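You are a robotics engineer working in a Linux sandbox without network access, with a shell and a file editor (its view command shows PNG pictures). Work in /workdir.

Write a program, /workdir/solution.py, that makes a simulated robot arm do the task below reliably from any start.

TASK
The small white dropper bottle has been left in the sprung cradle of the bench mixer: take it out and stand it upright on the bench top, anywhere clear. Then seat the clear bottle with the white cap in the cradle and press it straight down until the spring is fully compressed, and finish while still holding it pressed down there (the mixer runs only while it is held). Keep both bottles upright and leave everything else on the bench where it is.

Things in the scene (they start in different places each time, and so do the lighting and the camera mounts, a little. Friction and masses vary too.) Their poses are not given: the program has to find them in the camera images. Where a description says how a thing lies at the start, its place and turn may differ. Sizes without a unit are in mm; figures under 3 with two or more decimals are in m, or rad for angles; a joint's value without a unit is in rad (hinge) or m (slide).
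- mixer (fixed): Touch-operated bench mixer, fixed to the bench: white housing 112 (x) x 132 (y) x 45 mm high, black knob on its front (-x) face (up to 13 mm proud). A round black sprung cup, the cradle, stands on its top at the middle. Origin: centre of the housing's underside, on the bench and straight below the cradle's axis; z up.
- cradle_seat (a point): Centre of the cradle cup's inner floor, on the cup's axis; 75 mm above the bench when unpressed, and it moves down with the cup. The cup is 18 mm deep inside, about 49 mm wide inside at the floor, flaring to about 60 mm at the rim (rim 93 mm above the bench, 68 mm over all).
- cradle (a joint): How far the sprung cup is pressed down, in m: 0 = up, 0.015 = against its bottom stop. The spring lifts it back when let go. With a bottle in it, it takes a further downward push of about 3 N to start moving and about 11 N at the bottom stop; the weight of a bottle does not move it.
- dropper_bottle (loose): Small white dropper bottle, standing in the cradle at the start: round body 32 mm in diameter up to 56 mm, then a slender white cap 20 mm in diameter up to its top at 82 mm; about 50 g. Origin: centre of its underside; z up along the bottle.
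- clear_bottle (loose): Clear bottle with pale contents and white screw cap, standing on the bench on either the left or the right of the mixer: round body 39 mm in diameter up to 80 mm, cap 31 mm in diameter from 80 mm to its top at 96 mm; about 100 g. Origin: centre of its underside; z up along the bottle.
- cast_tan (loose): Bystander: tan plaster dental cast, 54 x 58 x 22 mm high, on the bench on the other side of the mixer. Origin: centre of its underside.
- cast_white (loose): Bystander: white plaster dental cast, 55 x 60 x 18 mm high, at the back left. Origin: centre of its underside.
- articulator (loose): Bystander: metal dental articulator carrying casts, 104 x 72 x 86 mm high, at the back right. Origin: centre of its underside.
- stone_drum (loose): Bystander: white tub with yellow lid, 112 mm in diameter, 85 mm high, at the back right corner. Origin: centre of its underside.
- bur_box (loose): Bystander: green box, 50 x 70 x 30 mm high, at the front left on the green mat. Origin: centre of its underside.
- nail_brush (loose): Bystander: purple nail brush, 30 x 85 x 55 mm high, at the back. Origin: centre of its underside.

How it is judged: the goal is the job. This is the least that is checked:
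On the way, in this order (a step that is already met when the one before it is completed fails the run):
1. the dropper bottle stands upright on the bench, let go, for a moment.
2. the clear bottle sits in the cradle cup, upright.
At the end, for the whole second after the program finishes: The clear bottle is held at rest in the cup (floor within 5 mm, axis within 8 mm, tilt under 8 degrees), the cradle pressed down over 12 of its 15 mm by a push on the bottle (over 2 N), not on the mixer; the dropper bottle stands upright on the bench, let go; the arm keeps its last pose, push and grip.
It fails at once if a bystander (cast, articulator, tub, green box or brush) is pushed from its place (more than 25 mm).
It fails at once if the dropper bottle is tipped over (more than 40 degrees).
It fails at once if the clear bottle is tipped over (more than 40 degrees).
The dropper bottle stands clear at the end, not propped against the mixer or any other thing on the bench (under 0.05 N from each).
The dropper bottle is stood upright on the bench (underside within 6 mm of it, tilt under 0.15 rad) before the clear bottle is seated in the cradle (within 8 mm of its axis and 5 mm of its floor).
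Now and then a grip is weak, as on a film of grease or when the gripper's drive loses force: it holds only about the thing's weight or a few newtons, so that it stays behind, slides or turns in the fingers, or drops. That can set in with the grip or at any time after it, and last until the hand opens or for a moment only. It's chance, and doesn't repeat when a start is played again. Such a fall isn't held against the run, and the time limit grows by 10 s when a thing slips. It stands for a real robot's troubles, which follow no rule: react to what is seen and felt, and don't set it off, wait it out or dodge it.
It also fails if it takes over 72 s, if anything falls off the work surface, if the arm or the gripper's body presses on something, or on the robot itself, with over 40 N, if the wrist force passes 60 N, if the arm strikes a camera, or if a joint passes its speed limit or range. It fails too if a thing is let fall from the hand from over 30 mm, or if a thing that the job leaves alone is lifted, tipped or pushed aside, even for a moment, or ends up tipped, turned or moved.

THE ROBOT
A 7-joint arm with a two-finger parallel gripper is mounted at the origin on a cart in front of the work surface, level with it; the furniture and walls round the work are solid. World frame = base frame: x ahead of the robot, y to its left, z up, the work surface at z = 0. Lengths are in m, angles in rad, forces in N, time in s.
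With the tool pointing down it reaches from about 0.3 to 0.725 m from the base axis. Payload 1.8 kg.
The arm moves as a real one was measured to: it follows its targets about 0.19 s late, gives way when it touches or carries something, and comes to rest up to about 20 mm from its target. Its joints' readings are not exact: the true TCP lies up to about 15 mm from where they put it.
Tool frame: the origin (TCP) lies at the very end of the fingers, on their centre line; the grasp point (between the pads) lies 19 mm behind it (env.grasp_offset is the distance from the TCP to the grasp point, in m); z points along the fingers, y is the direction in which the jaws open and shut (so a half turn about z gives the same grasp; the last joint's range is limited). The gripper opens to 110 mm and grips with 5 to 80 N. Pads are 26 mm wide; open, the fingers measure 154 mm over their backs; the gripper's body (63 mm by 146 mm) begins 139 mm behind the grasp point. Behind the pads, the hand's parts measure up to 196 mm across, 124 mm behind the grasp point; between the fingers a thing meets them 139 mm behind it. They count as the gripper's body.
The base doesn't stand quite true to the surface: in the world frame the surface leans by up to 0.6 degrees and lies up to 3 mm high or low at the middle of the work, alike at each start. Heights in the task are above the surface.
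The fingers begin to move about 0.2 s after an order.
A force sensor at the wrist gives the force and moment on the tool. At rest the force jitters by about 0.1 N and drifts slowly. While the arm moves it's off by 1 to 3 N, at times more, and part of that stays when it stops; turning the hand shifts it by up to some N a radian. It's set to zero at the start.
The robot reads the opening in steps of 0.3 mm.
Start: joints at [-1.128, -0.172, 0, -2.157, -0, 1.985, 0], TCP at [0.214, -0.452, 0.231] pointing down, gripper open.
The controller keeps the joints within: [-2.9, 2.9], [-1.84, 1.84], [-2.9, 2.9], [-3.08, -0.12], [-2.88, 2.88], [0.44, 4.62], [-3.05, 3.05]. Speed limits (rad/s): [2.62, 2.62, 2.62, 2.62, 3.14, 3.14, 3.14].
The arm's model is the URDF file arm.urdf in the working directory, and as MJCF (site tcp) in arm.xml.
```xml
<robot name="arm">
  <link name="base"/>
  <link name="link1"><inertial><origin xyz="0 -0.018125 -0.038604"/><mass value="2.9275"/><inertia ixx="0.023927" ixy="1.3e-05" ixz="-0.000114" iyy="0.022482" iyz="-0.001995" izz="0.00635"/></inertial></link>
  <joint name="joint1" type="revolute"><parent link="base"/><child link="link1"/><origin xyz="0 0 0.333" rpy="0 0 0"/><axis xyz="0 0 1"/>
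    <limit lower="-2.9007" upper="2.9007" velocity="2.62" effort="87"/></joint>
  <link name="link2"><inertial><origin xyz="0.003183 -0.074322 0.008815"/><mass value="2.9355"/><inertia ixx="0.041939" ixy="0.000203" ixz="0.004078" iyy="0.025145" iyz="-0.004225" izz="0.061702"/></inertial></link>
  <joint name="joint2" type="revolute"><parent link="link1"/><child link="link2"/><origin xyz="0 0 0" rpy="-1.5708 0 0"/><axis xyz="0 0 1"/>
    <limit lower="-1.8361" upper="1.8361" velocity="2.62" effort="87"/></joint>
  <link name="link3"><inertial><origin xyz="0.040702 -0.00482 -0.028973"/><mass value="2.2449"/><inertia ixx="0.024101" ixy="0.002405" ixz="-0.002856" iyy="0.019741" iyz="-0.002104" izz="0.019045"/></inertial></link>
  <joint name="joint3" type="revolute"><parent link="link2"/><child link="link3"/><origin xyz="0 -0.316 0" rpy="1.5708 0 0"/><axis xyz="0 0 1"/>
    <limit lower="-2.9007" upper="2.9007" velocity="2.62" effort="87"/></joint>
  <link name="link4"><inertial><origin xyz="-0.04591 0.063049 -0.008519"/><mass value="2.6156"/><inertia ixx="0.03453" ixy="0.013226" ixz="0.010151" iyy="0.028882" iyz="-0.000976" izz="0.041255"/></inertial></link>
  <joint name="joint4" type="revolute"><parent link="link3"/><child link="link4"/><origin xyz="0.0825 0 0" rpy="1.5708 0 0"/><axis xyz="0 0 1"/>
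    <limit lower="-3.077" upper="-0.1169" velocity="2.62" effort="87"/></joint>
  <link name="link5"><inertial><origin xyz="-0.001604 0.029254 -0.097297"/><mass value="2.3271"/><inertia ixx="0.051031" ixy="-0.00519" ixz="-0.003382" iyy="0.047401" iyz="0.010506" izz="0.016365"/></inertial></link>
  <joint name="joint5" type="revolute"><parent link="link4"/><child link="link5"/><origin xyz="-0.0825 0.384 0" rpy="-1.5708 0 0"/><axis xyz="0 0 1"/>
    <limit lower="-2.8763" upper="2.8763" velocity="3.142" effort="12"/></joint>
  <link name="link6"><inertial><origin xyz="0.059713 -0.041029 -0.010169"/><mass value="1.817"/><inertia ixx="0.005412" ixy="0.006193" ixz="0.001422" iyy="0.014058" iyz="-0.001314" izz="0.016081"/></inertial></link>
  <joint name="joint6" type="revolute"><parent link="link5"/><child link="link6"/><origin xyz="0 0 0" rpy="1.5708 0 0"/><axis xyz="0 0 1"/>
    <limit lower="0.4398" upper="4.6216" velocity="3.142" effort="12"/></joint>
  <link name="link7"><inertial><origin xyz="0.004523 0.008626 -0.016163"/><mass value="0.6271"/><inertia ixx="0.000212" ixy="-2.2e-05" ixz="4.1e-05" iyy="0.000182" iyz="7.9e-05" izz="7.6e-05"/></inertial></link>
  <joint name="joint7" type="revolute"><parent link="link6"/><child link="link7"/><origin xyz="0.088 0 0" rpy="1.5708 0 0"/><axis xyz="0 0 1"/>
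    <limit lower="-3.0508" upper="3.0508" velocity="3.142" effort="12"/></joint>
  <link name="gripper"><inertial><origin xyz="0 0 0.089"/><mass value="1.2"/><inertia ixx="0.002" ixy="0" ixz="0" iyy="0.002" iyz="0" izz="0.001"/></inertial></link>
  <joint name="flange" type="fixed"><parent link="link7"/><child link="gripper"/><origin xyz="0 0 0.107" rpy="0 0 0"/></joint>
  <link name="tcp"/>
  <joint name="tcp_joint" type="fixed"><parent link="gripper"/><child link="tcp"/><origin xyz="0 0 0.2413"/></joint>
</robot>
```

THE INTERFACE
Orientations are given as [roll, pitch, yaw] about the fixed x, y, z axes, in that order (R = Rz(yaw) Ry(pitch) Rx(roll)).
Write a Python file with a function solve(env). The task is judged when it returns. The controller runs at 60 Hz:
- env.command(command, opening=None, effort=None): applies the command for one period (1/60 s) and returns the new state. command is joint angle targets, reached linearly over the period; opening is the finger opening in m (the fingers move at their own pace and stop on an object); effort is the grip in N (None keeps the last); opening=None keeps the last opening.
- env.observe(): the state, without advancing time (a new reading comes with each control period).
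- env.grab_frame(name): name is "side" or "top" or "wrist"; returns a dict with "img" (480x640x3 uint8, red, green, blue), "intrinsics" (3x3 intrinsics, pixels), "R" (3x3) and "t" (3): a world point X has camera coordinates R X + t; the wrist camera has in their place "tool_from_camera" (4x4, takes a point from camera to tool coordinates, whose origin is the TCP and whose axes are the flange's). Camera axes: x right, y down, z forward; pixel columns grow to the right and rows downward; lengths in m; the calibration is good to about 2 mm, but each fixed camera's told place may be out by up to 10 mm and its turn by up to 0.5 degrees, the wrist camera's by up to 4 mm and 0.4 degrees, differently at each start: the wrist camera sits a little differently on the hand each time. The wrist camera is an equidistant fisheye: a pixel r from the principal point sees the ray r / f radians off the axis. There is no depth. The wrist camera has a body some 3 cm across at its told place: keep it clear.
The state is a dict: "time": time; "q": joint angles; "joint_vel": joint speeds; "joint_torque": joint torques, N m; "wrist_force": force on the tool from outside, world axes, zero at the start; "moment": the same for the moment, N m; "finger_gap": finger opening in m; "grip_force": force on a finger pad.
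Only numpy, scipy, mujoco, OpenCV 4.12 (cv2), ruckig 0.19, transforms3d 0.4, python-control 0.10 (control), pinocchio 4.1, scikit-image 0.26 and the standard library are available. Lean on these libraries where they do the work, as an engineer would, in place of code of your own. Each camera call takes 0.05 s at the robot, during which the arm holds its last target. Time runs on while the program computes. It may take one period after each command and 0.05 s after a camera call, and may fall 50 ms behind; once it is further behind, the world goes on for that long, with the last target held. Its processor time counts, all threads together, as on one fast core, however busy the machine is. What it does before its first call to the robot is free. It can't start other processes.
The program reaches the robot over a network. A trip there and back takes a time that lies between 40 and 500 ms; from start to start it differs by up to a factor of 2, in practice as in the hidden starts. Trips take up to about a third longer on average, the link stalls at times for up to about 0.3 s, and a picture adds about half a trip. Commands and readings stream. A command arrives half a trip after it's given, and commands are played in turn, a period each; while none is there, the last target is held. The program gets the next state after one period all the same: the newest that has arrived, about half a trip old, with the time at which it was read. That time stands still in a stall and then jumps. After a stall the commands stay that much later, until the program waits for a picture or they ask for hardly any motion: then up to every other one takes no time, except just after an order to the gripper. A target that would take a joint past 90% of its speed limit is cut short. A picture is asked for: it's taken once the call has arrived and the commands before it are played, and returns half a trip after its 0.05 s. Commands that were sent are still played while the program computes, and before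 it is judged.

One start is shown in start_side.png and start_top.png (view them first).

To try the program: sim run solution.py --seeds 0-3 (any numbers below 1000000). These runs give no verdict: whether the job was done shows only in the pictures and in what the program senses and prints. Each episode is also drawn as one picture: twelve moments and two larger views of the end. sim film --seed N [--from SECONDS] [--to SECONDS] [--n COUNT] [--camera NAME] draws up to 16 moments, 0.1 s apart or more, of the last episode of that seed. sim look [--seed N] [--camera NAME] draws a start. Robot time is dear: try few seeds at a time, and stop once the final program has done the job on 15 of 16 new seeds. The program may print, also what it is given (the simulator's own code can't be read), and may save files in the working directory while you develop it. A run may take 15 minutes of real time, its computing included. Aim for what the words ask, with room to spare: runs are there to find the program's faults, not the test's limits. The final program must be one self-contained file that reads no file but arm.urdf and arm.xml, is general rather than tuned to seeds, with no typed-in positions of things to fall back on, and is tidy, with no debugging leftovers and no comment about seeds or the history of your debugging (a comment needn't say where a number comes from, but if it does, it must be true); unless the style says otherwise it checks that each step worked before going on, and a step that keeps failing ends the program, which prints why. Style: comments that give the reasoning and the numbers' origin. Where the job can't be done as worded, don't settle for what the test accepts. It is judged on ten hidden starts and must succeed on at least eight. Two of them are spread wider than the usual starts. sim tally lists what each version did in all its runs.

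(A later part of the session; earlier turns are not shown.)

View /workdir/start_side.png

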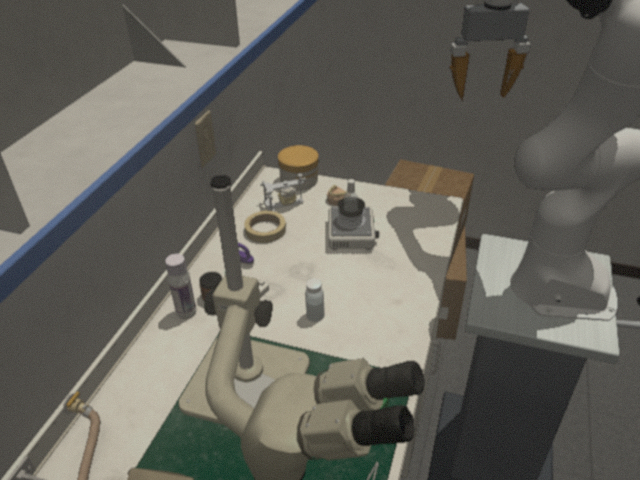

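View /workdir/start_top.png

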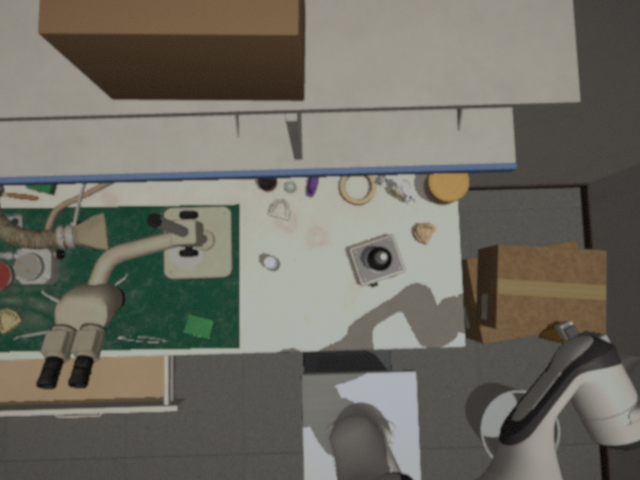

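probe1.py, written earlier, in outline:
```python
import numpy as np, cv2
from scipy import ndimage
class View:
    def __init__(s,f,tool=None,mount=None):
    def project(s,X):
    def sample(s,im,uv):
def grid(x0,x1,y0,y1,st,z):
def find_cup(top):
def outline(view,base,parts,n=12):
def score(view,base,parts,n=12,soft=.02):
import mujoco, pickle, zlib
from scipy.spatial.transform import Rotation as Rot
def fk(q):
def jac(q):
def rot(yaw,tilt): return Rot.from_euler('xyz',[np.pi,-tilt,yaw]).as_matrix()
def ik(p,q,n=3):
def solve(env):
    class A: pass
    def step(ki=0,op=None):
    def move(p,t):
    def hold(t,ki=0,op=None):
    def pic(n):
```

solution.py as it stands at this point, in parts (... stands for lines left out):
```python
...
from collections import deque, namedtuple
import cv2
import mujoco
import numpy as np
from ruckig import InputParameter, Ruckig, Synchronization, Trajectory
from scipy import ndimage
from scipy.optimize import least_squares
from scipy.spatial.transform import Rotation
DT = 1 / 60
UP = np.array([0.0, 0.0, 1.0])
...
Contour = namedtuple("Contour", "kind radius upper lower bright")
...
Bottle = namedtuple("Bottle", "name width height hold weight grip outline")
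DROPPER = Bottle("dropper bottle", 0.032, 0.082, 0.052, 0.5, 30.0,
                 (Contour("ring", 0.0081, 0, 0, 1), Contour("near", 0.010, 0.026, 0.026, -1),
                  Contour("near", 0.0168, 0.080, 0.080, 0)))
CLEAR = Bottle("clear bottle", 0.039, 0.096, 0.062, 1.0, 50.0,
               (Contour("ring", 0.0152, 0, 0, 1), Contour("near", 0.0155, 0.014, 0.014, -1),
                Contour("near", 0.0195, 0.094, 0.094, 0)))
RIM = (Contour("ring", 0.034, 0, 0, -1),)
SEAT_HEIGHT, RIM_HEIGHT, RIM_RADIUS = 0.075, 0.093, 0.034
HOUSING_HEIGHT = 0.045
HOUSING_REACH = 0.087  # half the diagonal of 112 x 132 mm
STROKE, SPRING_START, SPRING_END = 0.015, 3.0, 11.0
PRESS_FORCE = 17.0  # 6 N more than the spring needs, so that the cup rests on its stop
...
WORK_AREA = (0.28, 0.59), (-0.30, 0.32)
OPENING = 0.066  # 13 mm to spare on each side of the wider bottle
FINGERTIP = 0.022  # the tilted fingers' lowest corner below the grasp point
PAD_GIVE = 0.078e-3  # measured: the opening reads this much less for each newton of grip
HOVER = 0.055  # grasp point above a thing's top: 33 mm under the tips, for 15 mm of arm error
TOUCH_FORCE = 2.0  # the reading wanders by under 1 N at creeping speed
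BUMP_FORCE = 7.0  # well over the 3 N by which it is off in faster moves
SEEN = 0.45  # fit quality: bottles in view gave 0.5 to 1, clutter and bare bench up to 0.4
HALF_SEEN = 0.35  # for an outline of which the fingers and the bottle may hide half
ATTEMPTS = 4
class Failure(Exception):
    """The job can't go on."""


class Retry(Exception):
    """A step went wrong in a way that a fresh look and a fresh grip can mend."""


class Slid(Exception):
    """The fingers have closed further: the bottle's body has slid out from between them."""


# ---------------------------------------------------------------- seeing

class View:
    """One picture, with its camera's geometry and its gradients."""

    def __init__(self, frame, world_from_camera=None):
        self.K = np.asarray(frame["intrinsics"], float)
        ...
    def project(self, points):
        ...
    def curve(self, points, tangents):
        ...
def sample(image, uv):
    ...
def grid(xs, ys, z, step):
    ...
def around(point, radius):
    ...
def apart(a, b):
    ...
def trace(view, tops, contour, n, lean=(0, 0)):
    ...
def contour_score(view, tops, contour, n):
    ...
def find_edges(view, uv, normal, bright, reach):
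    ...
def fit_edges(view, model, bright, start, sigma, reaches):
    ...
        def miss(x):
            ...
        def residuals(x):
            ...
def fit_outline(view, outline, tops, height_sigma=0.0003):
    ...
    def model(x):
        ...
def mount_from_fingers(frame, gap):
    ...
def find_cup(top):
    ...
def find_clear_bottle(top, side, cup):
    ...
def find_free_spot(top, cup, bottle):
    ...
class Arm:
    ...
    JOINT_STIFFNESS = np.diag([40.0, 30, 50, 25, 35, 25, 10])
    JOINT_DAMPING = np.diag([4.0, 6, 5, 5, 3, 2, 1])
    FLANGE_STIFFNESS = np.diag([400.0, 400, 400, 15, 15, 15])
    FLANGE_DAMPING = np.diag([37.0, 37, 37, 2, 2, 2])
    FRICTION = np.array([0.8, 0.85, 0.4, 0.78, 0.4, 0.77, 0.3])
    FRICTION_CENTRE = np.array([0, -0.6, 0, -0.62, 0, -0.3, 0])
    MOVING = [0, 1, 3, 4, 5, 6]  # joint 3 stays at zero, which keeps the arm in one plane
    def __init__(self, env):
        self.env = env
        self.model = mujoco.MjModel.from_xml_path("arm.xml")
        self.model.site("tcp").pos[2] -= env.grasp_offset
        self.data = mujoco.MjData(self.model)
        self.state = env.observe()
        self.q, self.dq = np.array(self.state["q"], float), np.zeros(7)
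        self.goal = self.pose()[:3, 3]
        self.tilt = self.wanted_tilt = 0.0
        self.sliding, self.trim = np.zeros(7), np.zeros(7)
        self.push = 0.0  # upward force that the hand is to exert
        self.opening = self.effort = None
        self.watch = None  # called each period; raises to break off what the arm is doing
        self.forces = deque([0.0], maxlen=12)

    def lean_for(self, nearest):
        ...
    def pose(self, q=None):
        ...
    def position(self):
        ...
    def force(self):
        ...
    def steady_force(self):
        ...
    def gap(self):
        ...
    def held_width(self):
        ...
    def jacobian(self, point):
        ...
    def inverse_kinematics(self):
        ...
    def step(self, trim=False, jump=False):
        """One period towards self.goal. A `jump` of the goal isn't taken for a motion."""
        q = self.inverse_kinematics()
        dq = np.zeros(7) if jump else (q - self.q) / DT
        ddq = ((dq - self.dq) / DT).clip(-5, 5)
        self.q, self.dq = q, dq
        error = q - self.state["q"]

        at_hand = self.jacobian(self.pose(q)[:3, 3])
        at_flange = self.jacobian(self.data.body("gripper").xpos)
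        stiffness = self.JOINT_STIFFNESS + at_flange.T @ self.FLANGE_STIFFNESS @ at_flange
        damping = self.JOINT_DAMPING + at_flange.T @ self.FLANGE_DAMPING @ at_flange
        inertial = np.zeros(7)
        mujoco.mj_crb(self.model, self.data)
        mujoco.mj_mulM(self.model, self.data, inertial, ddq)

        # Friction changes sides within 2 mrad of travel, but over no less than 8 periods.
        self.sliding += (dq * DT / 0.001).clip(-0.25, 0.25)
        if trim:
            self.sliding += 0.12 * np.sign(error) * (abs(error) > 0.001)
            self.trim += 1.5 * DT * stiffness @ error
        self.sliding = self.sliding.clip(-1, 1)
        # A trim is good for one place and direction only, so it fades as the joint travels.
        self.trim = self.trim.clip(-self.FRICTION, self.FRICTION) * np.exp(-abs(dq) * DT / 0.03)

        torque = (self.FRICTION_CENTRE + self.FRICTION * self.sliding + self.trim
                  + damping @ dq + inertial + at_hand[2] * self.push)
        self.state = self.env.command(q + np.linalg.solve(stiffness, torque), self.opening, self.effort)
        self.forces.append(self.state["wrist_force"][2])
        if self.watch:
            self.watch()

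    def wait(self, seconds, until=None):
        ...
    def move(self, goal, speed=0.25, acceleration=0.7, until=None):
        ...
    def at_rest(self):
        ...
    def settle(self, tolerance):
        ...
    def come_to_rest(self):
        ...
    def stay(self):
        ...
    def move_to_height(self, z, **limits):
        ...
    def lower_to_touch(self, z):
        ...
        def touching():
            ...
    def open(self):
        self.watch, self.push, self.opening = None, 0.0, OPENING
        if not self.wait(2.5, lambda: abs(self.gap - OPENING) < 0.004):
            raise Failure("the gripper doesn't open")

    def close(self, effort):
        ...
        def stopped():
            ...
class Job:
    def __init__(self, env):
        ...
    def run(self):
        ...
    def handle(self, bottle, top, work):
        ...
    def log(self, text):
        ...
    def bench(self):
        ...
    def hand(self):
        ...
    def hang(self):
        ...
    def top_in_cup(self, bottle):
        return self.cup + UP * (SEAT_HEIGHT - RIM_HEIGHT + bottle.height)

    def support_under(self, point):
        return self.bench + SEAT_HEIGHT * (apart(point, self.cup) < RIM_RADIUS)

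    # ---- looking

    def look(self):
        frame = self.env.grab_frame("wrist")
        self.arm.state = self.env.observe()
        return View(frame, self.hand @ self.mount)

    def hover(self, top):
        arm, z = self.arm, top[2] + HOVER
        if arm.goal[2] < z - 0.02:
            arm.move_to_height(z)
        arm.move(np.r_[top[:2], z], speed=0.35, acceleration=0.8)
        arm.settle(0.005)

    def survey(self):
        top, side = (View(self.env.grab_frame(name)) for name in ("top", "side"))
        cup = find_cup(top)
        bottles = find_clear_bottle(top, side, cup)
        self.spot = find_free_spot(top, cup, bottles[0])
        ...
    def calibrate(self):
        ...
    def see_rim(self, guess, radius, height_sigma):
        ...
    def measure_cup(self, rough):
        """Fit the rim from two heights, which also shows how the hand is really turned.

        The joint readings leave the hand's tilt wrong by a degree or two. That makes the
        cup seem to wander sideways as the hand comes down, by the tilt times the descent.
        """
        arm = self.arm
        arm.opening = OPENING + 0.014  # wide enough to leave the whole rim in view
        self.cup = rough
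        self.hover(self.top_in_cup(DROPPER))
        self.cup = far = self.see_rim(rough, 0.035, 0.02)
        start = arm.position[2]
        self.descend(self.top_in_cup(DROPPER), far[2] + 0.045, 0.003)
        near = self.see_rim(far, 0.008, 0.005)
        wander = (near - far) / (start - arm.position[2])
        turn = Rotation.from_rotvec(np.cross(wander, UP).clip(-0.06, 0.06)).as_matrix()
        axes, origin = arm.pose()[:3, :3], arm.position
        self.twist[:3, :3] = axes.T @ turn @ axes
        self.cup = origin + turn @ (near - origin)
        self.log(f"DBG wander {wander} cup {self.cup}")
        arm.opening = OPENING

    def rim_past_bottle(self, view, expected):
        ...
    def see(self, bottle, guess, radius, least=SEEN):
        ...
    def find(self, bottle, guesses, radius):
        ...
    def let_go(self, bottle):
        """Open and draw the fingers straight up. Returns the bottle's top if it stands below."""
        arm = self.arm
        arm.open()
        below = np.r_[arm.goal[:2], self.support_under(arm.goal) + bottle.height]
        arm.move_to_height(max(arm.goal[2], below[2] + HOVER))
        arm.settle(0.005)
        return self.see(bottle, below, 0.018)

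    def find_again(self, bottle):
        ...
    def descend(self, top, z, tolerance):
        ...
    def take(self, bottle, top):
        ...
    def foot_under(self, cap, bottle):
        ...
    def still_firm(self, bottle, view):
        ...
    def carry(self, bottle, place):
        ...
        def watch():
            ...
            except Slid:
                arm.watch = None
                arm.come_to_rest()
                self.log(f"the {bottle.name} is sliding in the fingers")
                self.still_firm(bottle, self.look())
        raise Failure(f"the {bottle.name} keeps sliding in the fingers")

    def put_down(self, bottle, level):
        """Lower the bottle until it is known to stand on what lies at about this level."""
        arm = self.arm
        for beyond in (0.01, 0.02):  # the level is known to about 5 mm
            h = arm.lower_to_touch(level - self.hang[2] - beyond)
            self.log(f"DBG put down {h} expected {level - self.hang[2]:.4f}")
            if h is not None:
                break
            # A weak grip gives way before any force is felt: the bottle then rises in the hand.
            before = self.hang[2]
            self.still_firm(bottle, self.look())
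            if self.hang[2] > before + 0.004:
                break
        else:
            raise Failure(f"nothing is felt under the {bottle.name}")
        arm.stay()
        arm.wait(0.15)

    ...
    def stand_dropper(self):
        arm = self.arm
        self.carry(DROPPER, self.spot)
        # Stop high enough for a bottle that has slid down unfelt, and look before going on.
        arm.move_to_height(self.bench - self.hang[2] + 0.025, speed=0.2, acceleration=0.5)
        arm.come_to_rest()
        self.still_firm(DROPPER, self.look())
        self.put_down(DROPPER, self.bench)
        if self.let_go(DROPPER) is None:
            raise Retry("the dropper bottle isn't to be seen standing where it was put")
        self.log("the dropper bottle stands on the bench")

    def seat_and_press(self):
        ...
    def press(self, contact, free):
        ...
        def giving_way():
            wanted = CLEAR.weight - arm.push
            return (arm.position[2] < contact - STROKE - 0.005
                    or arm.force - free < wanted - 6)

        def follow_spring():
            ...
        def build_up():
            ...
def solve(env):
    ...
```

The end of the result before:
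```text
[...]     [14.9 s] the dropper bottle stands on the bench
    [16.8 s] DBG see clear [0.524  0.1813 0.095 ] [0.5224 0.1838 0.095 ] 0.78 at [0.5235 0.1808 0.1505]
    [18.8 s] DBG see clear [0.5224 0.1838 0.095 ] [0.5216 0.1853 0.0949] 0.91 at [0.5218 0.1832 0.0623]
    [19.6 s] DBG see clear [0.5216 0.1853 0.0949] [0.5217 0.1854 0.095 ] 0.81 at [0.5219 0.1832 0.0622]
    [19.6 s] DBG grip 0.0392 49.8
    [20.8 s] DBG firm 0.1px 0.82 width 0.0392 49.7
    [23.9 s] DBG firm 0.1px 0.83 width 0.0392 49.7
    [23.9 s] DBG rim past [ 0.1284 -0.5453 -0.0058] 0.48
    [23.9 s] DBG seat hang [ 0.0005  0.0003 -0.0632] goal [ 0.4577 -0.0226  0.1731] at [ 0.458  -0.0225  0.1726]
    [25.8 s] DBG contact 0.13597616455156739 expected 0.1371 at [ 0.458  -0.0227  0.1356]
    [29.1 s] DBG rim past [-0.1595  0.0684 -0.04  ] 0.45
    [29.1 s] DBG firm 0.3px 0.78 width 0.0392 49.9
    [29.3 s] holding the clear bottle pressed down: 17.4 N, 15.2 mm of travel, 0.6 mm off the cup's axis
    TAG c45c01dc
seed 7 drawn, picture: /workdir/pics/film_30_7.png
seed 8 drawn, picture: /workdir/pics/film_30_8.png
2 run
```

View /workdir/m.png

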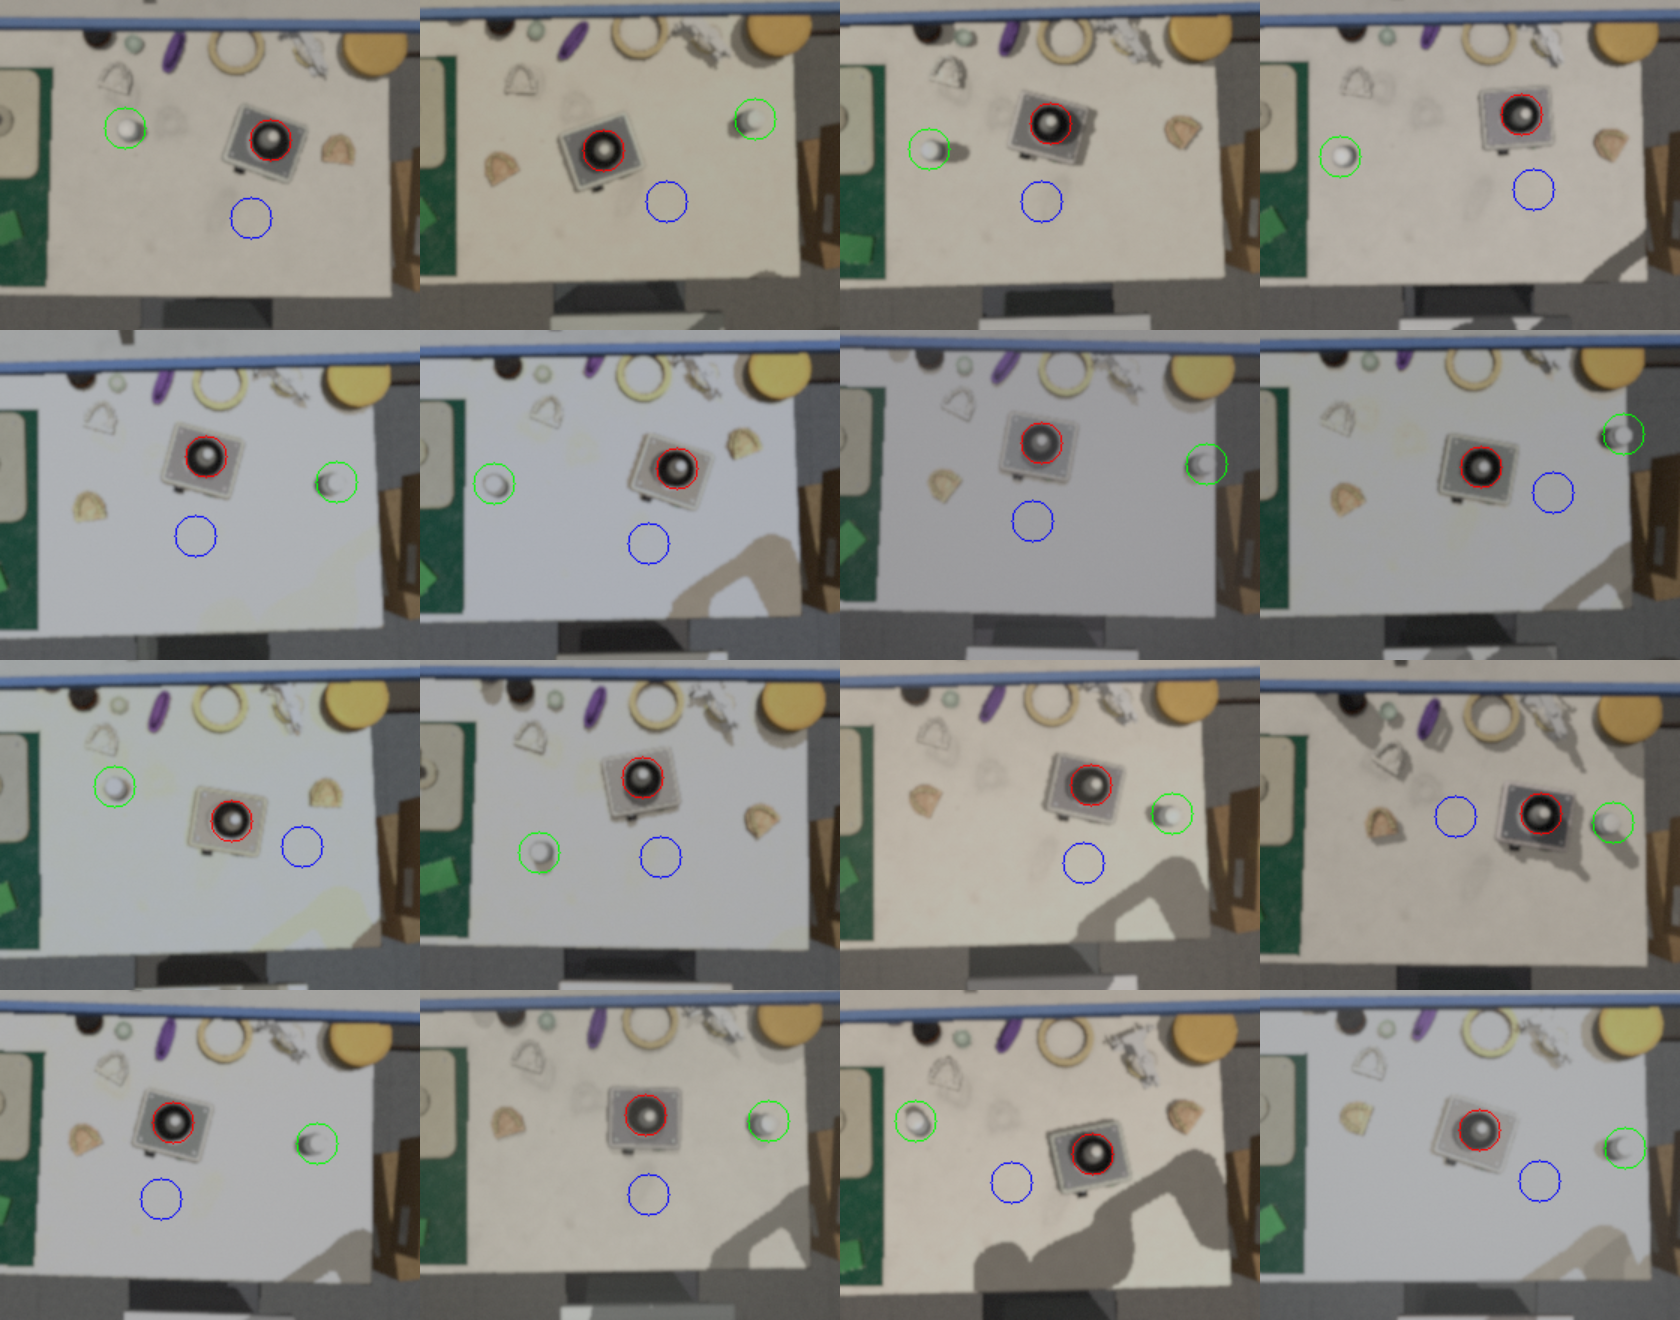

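```bash
cd /workdir; cat > mv.py <<'E'
import sys,pickle,numpy as np
from probe1 import fk
np.set_printoptions(precision=2,suppress=True,linewidth=200)
for sd in sys.argv[1:]:
    log,pics=pickle.load(open(f'data/run{sd}.pkl','rb'));t=np.array([l[0]['time'] for l in log]);o=[]
    for n,f,s in pics[3:]:
        i=np.searchsorted(t,s['time'])-1;j=min(i+4,len(t)-1)
        o.append('%.1f:%.2f %.1f %.1f'%(s['time'],s['time']-t[i],np.linalg.norm(fk(s['q'])[:3,3]-fk(log[i][0]['q'])[:3,3])*1e3,np.linalg.norm(fk(s['q'])[:3,3]-fk(log[j][0]['q'])[:3,3])*1e3))
    print(sd,' | '.join(o))
    if sd=='8':
        for l in log[90:170:5]: print('%.2f'%l[0]['time'],(l[0]['q']-l[2])*1e3,l[0]['joint_vel']*1e3)
E
python mv.py 4 5 6 7 8 11 14
```

```text
4 3.0:0.13 0.3 0.2 | 5.1:0.13 0.5 0.2 | 5.9:0.13 0.1 0.1 | 6.7:0.13 0.0 0.0 | 7.7:0.13 0.0 0.0 | 11.1:0.13 0.3 0.1 | 14.8:0.12 0.3 0.2 | 16.5:0.13 0.4 0.3 | 18.4:0.13 0.2 0.1 | 19.1:0.13 0.0 0.0 | 20.1:0.12 0.0 0.0 | 23.3:0.13 0.1 0.1 | 28.6:0.13 0.0 0.0
5 3.0:0.12 0.4 0.2 | 4.9:0.12 0.1 0.0 | 5.7:0.12 0.0 0.0 | 6.4:0.12 0.0 0.0 | 7.4:0.12 0.0 0.0 | 10.8:0.16 0.5 0.2 | 14.4:0.13 0.3 0.1 | 16.6:0.14 0.3 0.1 | 18.6:0.12 0.1 0.1 | 19.3:0.13 0.0 0.0 | 20.3:0.13 0.1 0.0 | 24.0:0.12 0.1 0.1 | 29.3:0.13 0.1 0.0
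6 3.2:0.17 0.4 0.2 | 5.1:0.13 0.0 0.0 | 5.9:0.12 0.0 0.0 | 7.3:0.14 0.0 0.0 | 8.3:0.14 0.0 0.1 | 11.6:0.13 0.4 0.2 | 15.9:0.12 0.1 0.0 | 18.0:0.12 0.4 0.2 | 20.0:0.13 0.2 0.1 | 20.9:0.13 0.0 0.0 | 22.6:0.13 0.1 0.1 | 24.5:0.13 0.1 0.1 | 25.2:0.12 0.0 0.0 | 26.3:0.26 0.0 0.0 | 29.8:0.13 0.1 0.1 | 35.1:0.12 0.0 0.0
7 3.0:0.17 0.4 0.1 | 4.9:0.17 0.1 0.0 | 5.7:0.17 0.1 0.0 | 7.1:0.17 0.0 0.0 | 8.1:0.15 0.0 0.0 | 11.8:0.45 0.6 0.0 | 15.4:0.21 0.5 0.1 | 16.9:0.16 0.5 0.3 | 18.9:0.16 0.2 0.1 | 19.7:0.17 0.0 0.1 | 20.7:0.16 0.1 0.0 | 24.1:0.18 0.2 0.1 | 29.5:0.18 0.0 0.0
8 2.9:0.25 3.0 0.7 | 4.8:0.13 0.2 0.0 | 5.6:0.13 0.0 0.0 | 7.0:0.13 0.0 0.0 | 8.0:0.13 0.0 0.0 | 11.5:0.23 0.3 0.2 | 14.9:0.14 0.4 0.1 | 16.8:0.14 0.3 0.2 | 18.8:0.18 0.1 0.1 | 19.6:0.12 0.0 0.0 | 20.8:0.33 0.1 0.0 | 23.9:0.12 0.2 0.0 | 29.1:0.13 0.0 0.0
2.10 [-94.05 -32.3   14.02 -10.11  -0.09 -34.33   0.08] [754.79 224.82  -0.3   11.02   0.66 375.3    0.34]
2.18 [-69.85 -28.99  14.01 -13.36  -0.08 -23.55   0.07] [573.67 237.53  -0.85  72.07   0.64 263.93   0.37]
2.20 [-78.35 -35.1   14.02 -16.6   -0.09 -28.59   0.08] [538.14 232.07  -0.83  80.26   0.05 246.06  -0.23]
2.20 [-85.12 -39.1   14.02 -18.45  -0.09 -32.19   0.08] [538.14 232.07  -0.83  80.26   0.05 246.06  -0.23]
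2.43 [-14.17  -3.56  11.17  -1.76  -0.09  -2.52   0.09] [ 93.1   64.17 -26.41  42.7    0.14  19.96  -0.21]
2.52 [-10.25  -0.3    8.72   0.81  -0.13  -2.04   0.04] [ 11.44  18.75 -33.2   19.    -0.11  -0.31  -4.85]
2.60 [-10.14   0.22   5.82   1.73  -0.07  -2.    -1.3 ] [ -0.26   1.28 -33.08   7.1    0.72   4.06 -14.82]
2.69 [-9.93  0.23  3.91  1.88 -0.03 -1.57 -1.55] [ 5.73 -0.14 -6.52  0.76  0.65  0.93 -0.22]
3.02 [-1.83  0.65  3.81  2.07 -0.08 -2.49 -1.53] [10.51  5.67  0.34  0.86  0.25  2.11 -0.08]
3.11 [-2.15 -5.08  3.78  3.53 -0.07 -9.97 -1.54] [ 1.79  9.6   0.83 -0.08 -0.02  6.97 -0.1 ]
3.19 [ -3.71 -16.96   3.8    6.68  -0.08 -25.16  -1.53] [ 6.08 74.83  0.32 -0.09  0.3  71.98  0.14]
3.27 [ -5.22 -27.52   3.78   9.58  -0.07 -38.4   -1.55] [ 18.06 173.68   0.09 -31.41  -0.04 216.71  -0.34]
3.37 [ -5.12 -25.75   3.78   7.2   -0.06 -33.02  -1.54] [ 25.79 241.68   0.08 -64.29  -0.09 309.55   0.12]
3.44 [ -4.53 -20.92   3.8    4.32  -0.08 -25.14  -1.52] [ 26.04 233.27   0.09 -53.03   0.29 279.96  -0.81]
3.53 [-3.04 -7.13  3.8   1.25 -0.12 -8.82 -1.55] [ 17.08 150.52   0.84 -25.11   0.64 169.86   0.1 ]
3.61 [-2.2  -0.31  3.84  0.21 -0.06 -1.21 -1.55] [ 5.63 44.54 -1.45 -3.18 -0.44 47.01  0.35]
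11 2.8:0.21 0.5 0.1 | 4.9:0.23 0.5 0.2 | 5.8:0.18 0.0 0.0 | 7.2:0.19 0.0 0.0 | 8.3:0.19 0.0 0.0 | 11.7:0.17 0.4 0.1 | 15.8:0.24 0.2 0.2 | 17.6:0.19 0.3 0.1 | 19.6:0.19 0.8 0.1 | 20.5:0.19 0.0 0.0 | 21.5:0.18 0.0 0.1 | 24.2:0.18 0.2 0.1 | 29.5:0.18 0.0 0.0
14 2.9:0.16 0.4 0.1 | 4.8:0.15 0.1 0.1 | 5.6:0.17 0.1 0.0 | 7.0:0.17 0.0 0.0 | 8.0:0.17 0.0 0.0 | 11.4:0.14 0.4 0.1 | 15.2:0.15 0.4 0.1 | 17.2:0.16 0.4 0.1 | 19.1:0.16 0.2 0.0 | 20.3:0.15 0.0 0.0 | 22.4:0.15 0.2 0.0 | 23.6:0.16 0.3 0.1 | 25.7:0.15 0.2 0.1 | 26.5:0.17 0.0 0.0 | 27.5:0.14 0.0 0.0 | 31.1:0.17 0.2 0.1 | 37.2:0.14 0.0 0.0
```

```bash
cd /workdir; python - <<'E'
s=open('solution.py').read()
def between(a,b,new):
    global s
    i=s.index(a);j=s.index(b,i);s=s[:i]+new+s[j:]
def rep(a,b):
    global s
    assert s.count(a)==1,a
    s=s.replace(a,b)
between('class Slid','# ---------------------------------------------------------------- seeing','')
rep("        self.watch = None  # called each period; raises to break off what the arm is doing\n","")
rep("        if self.watch:\n            self.watch()\n","")
rep("self.watch, self.push, self.opening = None, 0.0, OPENING","self.push, self.opening = 0.0, OPENING")
between('    def look(self):','    def hover','''    def look(self):
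        """A wrist picture. It has no time stamp, so its pose is good only if the hand was still."""
        arm = self.arm
        for _ in range(ATTEMPTS):
            before = arm.position
            frame = self.env.grab_frame("wrist")
            arm.state = self.env.observe()
            if np.linalg.norm(arm.position - before) < 0.0008:
                break
        return View(frame, self.hand @ self.mount)

''')
rep('''        arm = self.arm
        arm.open()
        below =''','''        arm, over_rim = self.arm, self.cup[2] + FINGERTIP + 0.008
        if apart(arm.goal, self.cup) < RIM_RADIUS and arm.position[2] < over_rim:
            # Fingers that have slid down into the cup have room only to loosen.
            arm.opening = bottle.width + 0.006
            arm.wait(0.6)
            arm.move_to_height(over_rim, speed=0.05, acceleration=0.3)
        arm.open()
        below =''')
between('    def carry','    def put_down','''    def move_held(self, goal, speed):
        """Move with the bottle. Stops, and returns False, if it leaves the pads or bumps.

        The acceleration is 5 % of gravity, so that a grip that holds little more than the
        bottle's weight will do.
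        """
        arm = self.arm
        width, free = arm.held_width, arm.steady_force

        def trouble():  # both caps are 8 mm or more narrower than their bottles
            return arm.held_width < width - 0.004 or arm.force - free > BUMP_FORCE

        if not arm.move(goal, speed, 0.5, trouble):
            return True
        arm.come_to_rest()
        arm.stay()
        return False

    def carry(self, bottle, place):
        """Bring the underside over a place, 18 mm higher than the cup's rim."""
        for _ in range(ATTEMPTS):
            goal = np.r_[place[:2], self.cup[2] + 0.018] - self.hang
            if self.move_held(np.r_[self.arm.goal[:2], goal[2]], 0.2) and self.move_held(goal, 0.2):
                return
            self.log(f"the {bottle.name} is sliding in the fingers")
            self.still_firm(bottle, self.look())
        raise Failure(f"the {bottle.name} keeps sliding in the fingers")

''')
rep('''        arm.move_to_height(self.bench - self.hang[2] + 0.025, speed=0.2, acceleration=0.5)
''','''        self.move_held(np.r_[arm.goal[:2], self.bench - self.hang[2] + 0.025], 0.12)
''')
rep("arm.force - free < wanted - 6)","arm.force - free < wanted - 4.5)")
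open('solution.py','w').write(s)
E
python - <<'E'
import pickle,numpy as np
for sd in(4,5,6,7,8,11,14):
    log,pics=pickle.load(open(f'/workdir/data/run{sd}.pkl','rb'))
    P=np.array([l[4] for l in log]);F=np.array([l[0]['wrist_force'][2] for l in log]);F4=np.convolve(F,np.ones(4)/4)[:len(F)]
    i=np.where(P<-1)[0];free=np.median(F[i[0]-140:i[0]-60]);print(sd,'min load-wanted %.1f'%(F4[i]-free-(1-P[i])).min(),'final push %.1f'%P[-1])
E
cat > inject.py <<'E'

# ---- development only: emulate grip faults by altering my own gripper commands
FAULTS=set(FAULT_LIST)
_cmd=_Rec.command;_obs=_Rec.observe
def _fake(s,st):
    if getattr(s,'fake',None): st=dict(st);st['finger_gap'],st['grip_force']=s.fake
    return st
def _c(s,q,o=None,e=None):
    a=_arms[0];m=getattr(s,'mode',None);z=a.goal[2]
    if o and o>.04: s.mode=m=None;s.fake=None
    if m is None and o==0:
        if 'behind' in FAULTS and e==30: FAULTS.discard('behind');s.mode='behind';s.n=0
        if 'press' in FAULTS and e==50 and a.push<-1: FAULTS.discard('press');s.mode='weak';s.fake=(a.gap,50.)
        if 'late' in FAULTS and e==50 and a.push<-14: FAULTS.discard('late');s.mode='weak';s.fake=(a.gap,50.)
        if 'drop' in FAULTS and e==30 and .1<z<.15 and a.dq.any() and s.log[-1][3][2]>z and a.gap<.04 and a.push>0: FAULTS.discard('drop');s.mode='drop';s.n=14
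        if 'slide' in FAULTS and e==50 and z>.12 and a.push>0: FAULTS.discard('slide');s.mode='slide';s.n=3
        if s.__dict__.get('mode'): print('INJECT',s.mode,a.state['time'])
        m=getattr(s,'mode',None)
    if m=='behind':
        o=.0345;s.n+=1
        if s.n>25:s.fake=(.0286,30.)
    if m=='weak': e=5
    if m in('drop','slide'):
        s.n-=1;o=.036 if m=='drop' else .041
        if s.n<=0:s.mode=None
    return _fake(s,_cmd(s,q,o,e))
_Rec.command=_c;_Rec.observe=lambda s:_fake(s,_obs(s))
E
cat > inj.sh <<'E'
#!/bin/bash
(cat solution.py rec.py; echo "FAULT_LIST='$2'.split()"; cat inject.py) > dev_fault.py; sim run dev_fault.py --seeds $1 > last.log; cat last.log
awk '/^seed.*:/{s=$2} /TAG/{print s,$2}' last.log | tr -d : | while read s t; do mv data/r_$t.pkl data/run$s.pkl; done
E
chmod +x inj.sh; ./inj.sh 12 "behind press"
```

```text
4 min load-wanted -1.9 final push -15.7
5 min load-wanted -0.9 final push -15.4
6 min load-wanted -0.9 final push -15.1
7 min load-wanted -1.1 final push -15.5
8 min load-wanted -1.9 final push -15.9
11 min load-wanted -1.4 final push -16.1
14 min load-wanted -1.9 final push -16.5
seed 12: ran (55.18 s, 0.54 s of it while the program computed)
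  peaks (forces smoothed over 0.04 s; joint_speed as a share of its limit): {'wrist_N': 15.77, 'joint_speed': 0.37}
  printed:
    [ 3.7 s] DBG rim [0.5061 0.0768 0.0902] 0.92
    [ 5.6 s] DBG rim [0.5046 0.078  0.0925] 0.94
    [ 5.6 s] DBG wander [-0.0198  0.0155  0.0301] cup [0.5037 0.0786 0.0926]
    [ 6.4 s] DBG see dropp [0.5037 0.0786 0.1566] [0.5005 0.0754 0.1566] 0.96 at [0.5034 0.0789 0.1268]
    INJECT behind 7.025
    [ 7.9 s] DBG see dropp [0.5005 0.0754 0.1566] [0.5005 0.0755 0.1567] 0.97 at [0.5009 0.0749 0.1263]
    [ 7.9 s] DBG grip 0.0309 30.0
    [ 8.9 s] DBG firm 6.1px 0.77 width 0.0309 30.0
    [ 8.9 s] DBG moved [ -0.3619  -0.1558 -12.0072] 0.98
    [10.1 s] DBG put down None expected 0.1382
    [10.2 s] DBG firm 2.1px 0.97 width 0.0309 30.0
    [10.2 s] DBG moved [-0.1043  0.1897 -3.9171] 0.98
    [10.4 s] the dropper bottle slipped as it was lifted; trying again
    [12.2 s] DBG see dropp [0.5005 0.0754 0.1566] [0.5006 0.0756 0.1566] 0.98 at [0.5012 0.0749 0.2113]
    [14.1 s] DBG see dropp [0.5006 0.0756 0.1566] [0.5005 0.0756 0.1567] 0.98 at [0.5004 0.0748 0.1271]
    [14.9 s] DBG see dropp [0.5005 0.0756 0.1567] [0.5006 0.0751 0.1568] 0.91 at [0.5004 0.0748 0.127 ]
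    [14.9 s] DBG grip 0.0306 3.1
    [14.9 s] the grip on the dropper bottle is weak; trying again
    [16.6 s] DBG see dropp [0.5006 0.0756 0.1566] [0.5006 0.0755 0.1566] 0.98 at [0.5013 0.075  0.2112]
    [18.6 s] DBG see dropp [0.5006 0.0755 0.1566] [0.5006 0.0754 0.1567] 0.98 at [0.5005 0.0748 0.1271]
    [19.3 s] DBG see dropp [0.5006 0.0754 0.1567] [0.5006 0.0752 0.1568] 0.89 at [0.5005 0.0749 0.127 ]
    [19.3 s] DBG grip 0.0289 30.0
    [20.4 s] DBG firm 0.3px 0.82 width 0.0292 18.5
    [23.9 s] DBG firm 1.1px 0.79 width 0.0292 18.5
    [25.6 s] DBG put down 0.048161167886153766 expected 0.0518
    [27.5 s] DBG see dropp [0.3677 0.0957 0.0816] [0.3687 0.096  0.0815] 0.76 at [0.3687 0.096  0.1371]
    [27.5 s] the dropper bottle stands on the bench
    [29.6 s] DBG see clear [ 0.4737 -0.1754  0.0956] [ 0.4747 -0.1819  0.0954] 0.79 at [ 0.4735 -0.1752  0.1509]
    [31.8 s] DBG see clear [ 0.4747 -0.1819  0.0954] [ 0.4744 -0.1818  0.0953] 0.93 at [ 0.474  -0.1816  0.0623]
    [32.5 s] DBG see clear [ 0.4744 -0.1818  0.0953] [ 0.4744 -0.1821  0.0955] 0.80 at [ 0.474  -0.1816  0.0622]
    [32.5 s] DBG grip 0.0378 50.0
    [33.6 s] DBG firm 0.2px 0.79 width 0.0378 50.0
    [37.3 s] DBG firm 0.2px 0.78 width 0.0378 50.0
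    [37.3 s] DBG rim past [0.2885 0.6917 0.0144] 0.49
    [37.3 s] DBG seat hang [ 0.0002  0.0012 -0.0627] goal [0.5038 0.0781 0.1732] at [0.5021 0.0779 0.1726]
    [39.4 s] DBG contact 0.13633921730542922 expected 0.1372 at [0.5026 0.0781 0.1356]
    INJECT weak 39.4417
    [42.4 s] the grip gave way under the push; trying again
    [44.2 s] DBG see clear [0.5029 0.0777 0.1706] [0.5026 0.0783 0.1706] 0.91 at [0.5033 0.0791 0.2252]
    [46.2 s] DBG see clear [0.5026 0.0783 0.1706] [0.502  0.0776 0.1706] 0.93 at [0.5023 0.079  0.137 ]
    [47.1 s] DBG see clear [0.502  0.0776 0.1706] [0.5022 0.0788 0.1707] 0.80 at [0.5024 0.0789 0.137 ]
    [47.1 s] DBG grip 0.0378 50.0
    [48.1 s] DBG firm 0.1px 0.82 width 0.0378 50.0
    [48.5 s] DBG firm 0.1px 0.80 width 0.0378 50.0
    [48.5 s] DBG rim past [ 0.3788  0.4843 -0.0225] 0.46
    [48.5 s] DBG seat hang [-0.0005  0.0011 -0.0622] goal [0.5046 0.078  0.1486] at [0.5027 0.079  0.1475]
    [50.3 s] DBG contact 0.13678882994590721 expected 0.1368 at [0.5043 0.0792 0.1356]
    [53.5 s] DBG rim past [-0.1271  0.3587  0.007 ] 0.44
    [53.5 s] DBG firm 0.4px 0.79 width 0.0378 50.0
    [53.7 s] holding the clear bottle pressed down: 16.7 N, 15.6 mm of travel, 1.3 mm off the cup's axis
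    TAG e2e729b1
seed 12 drawn, picture: /workdir/pics/film_31_12.png
1 run
```

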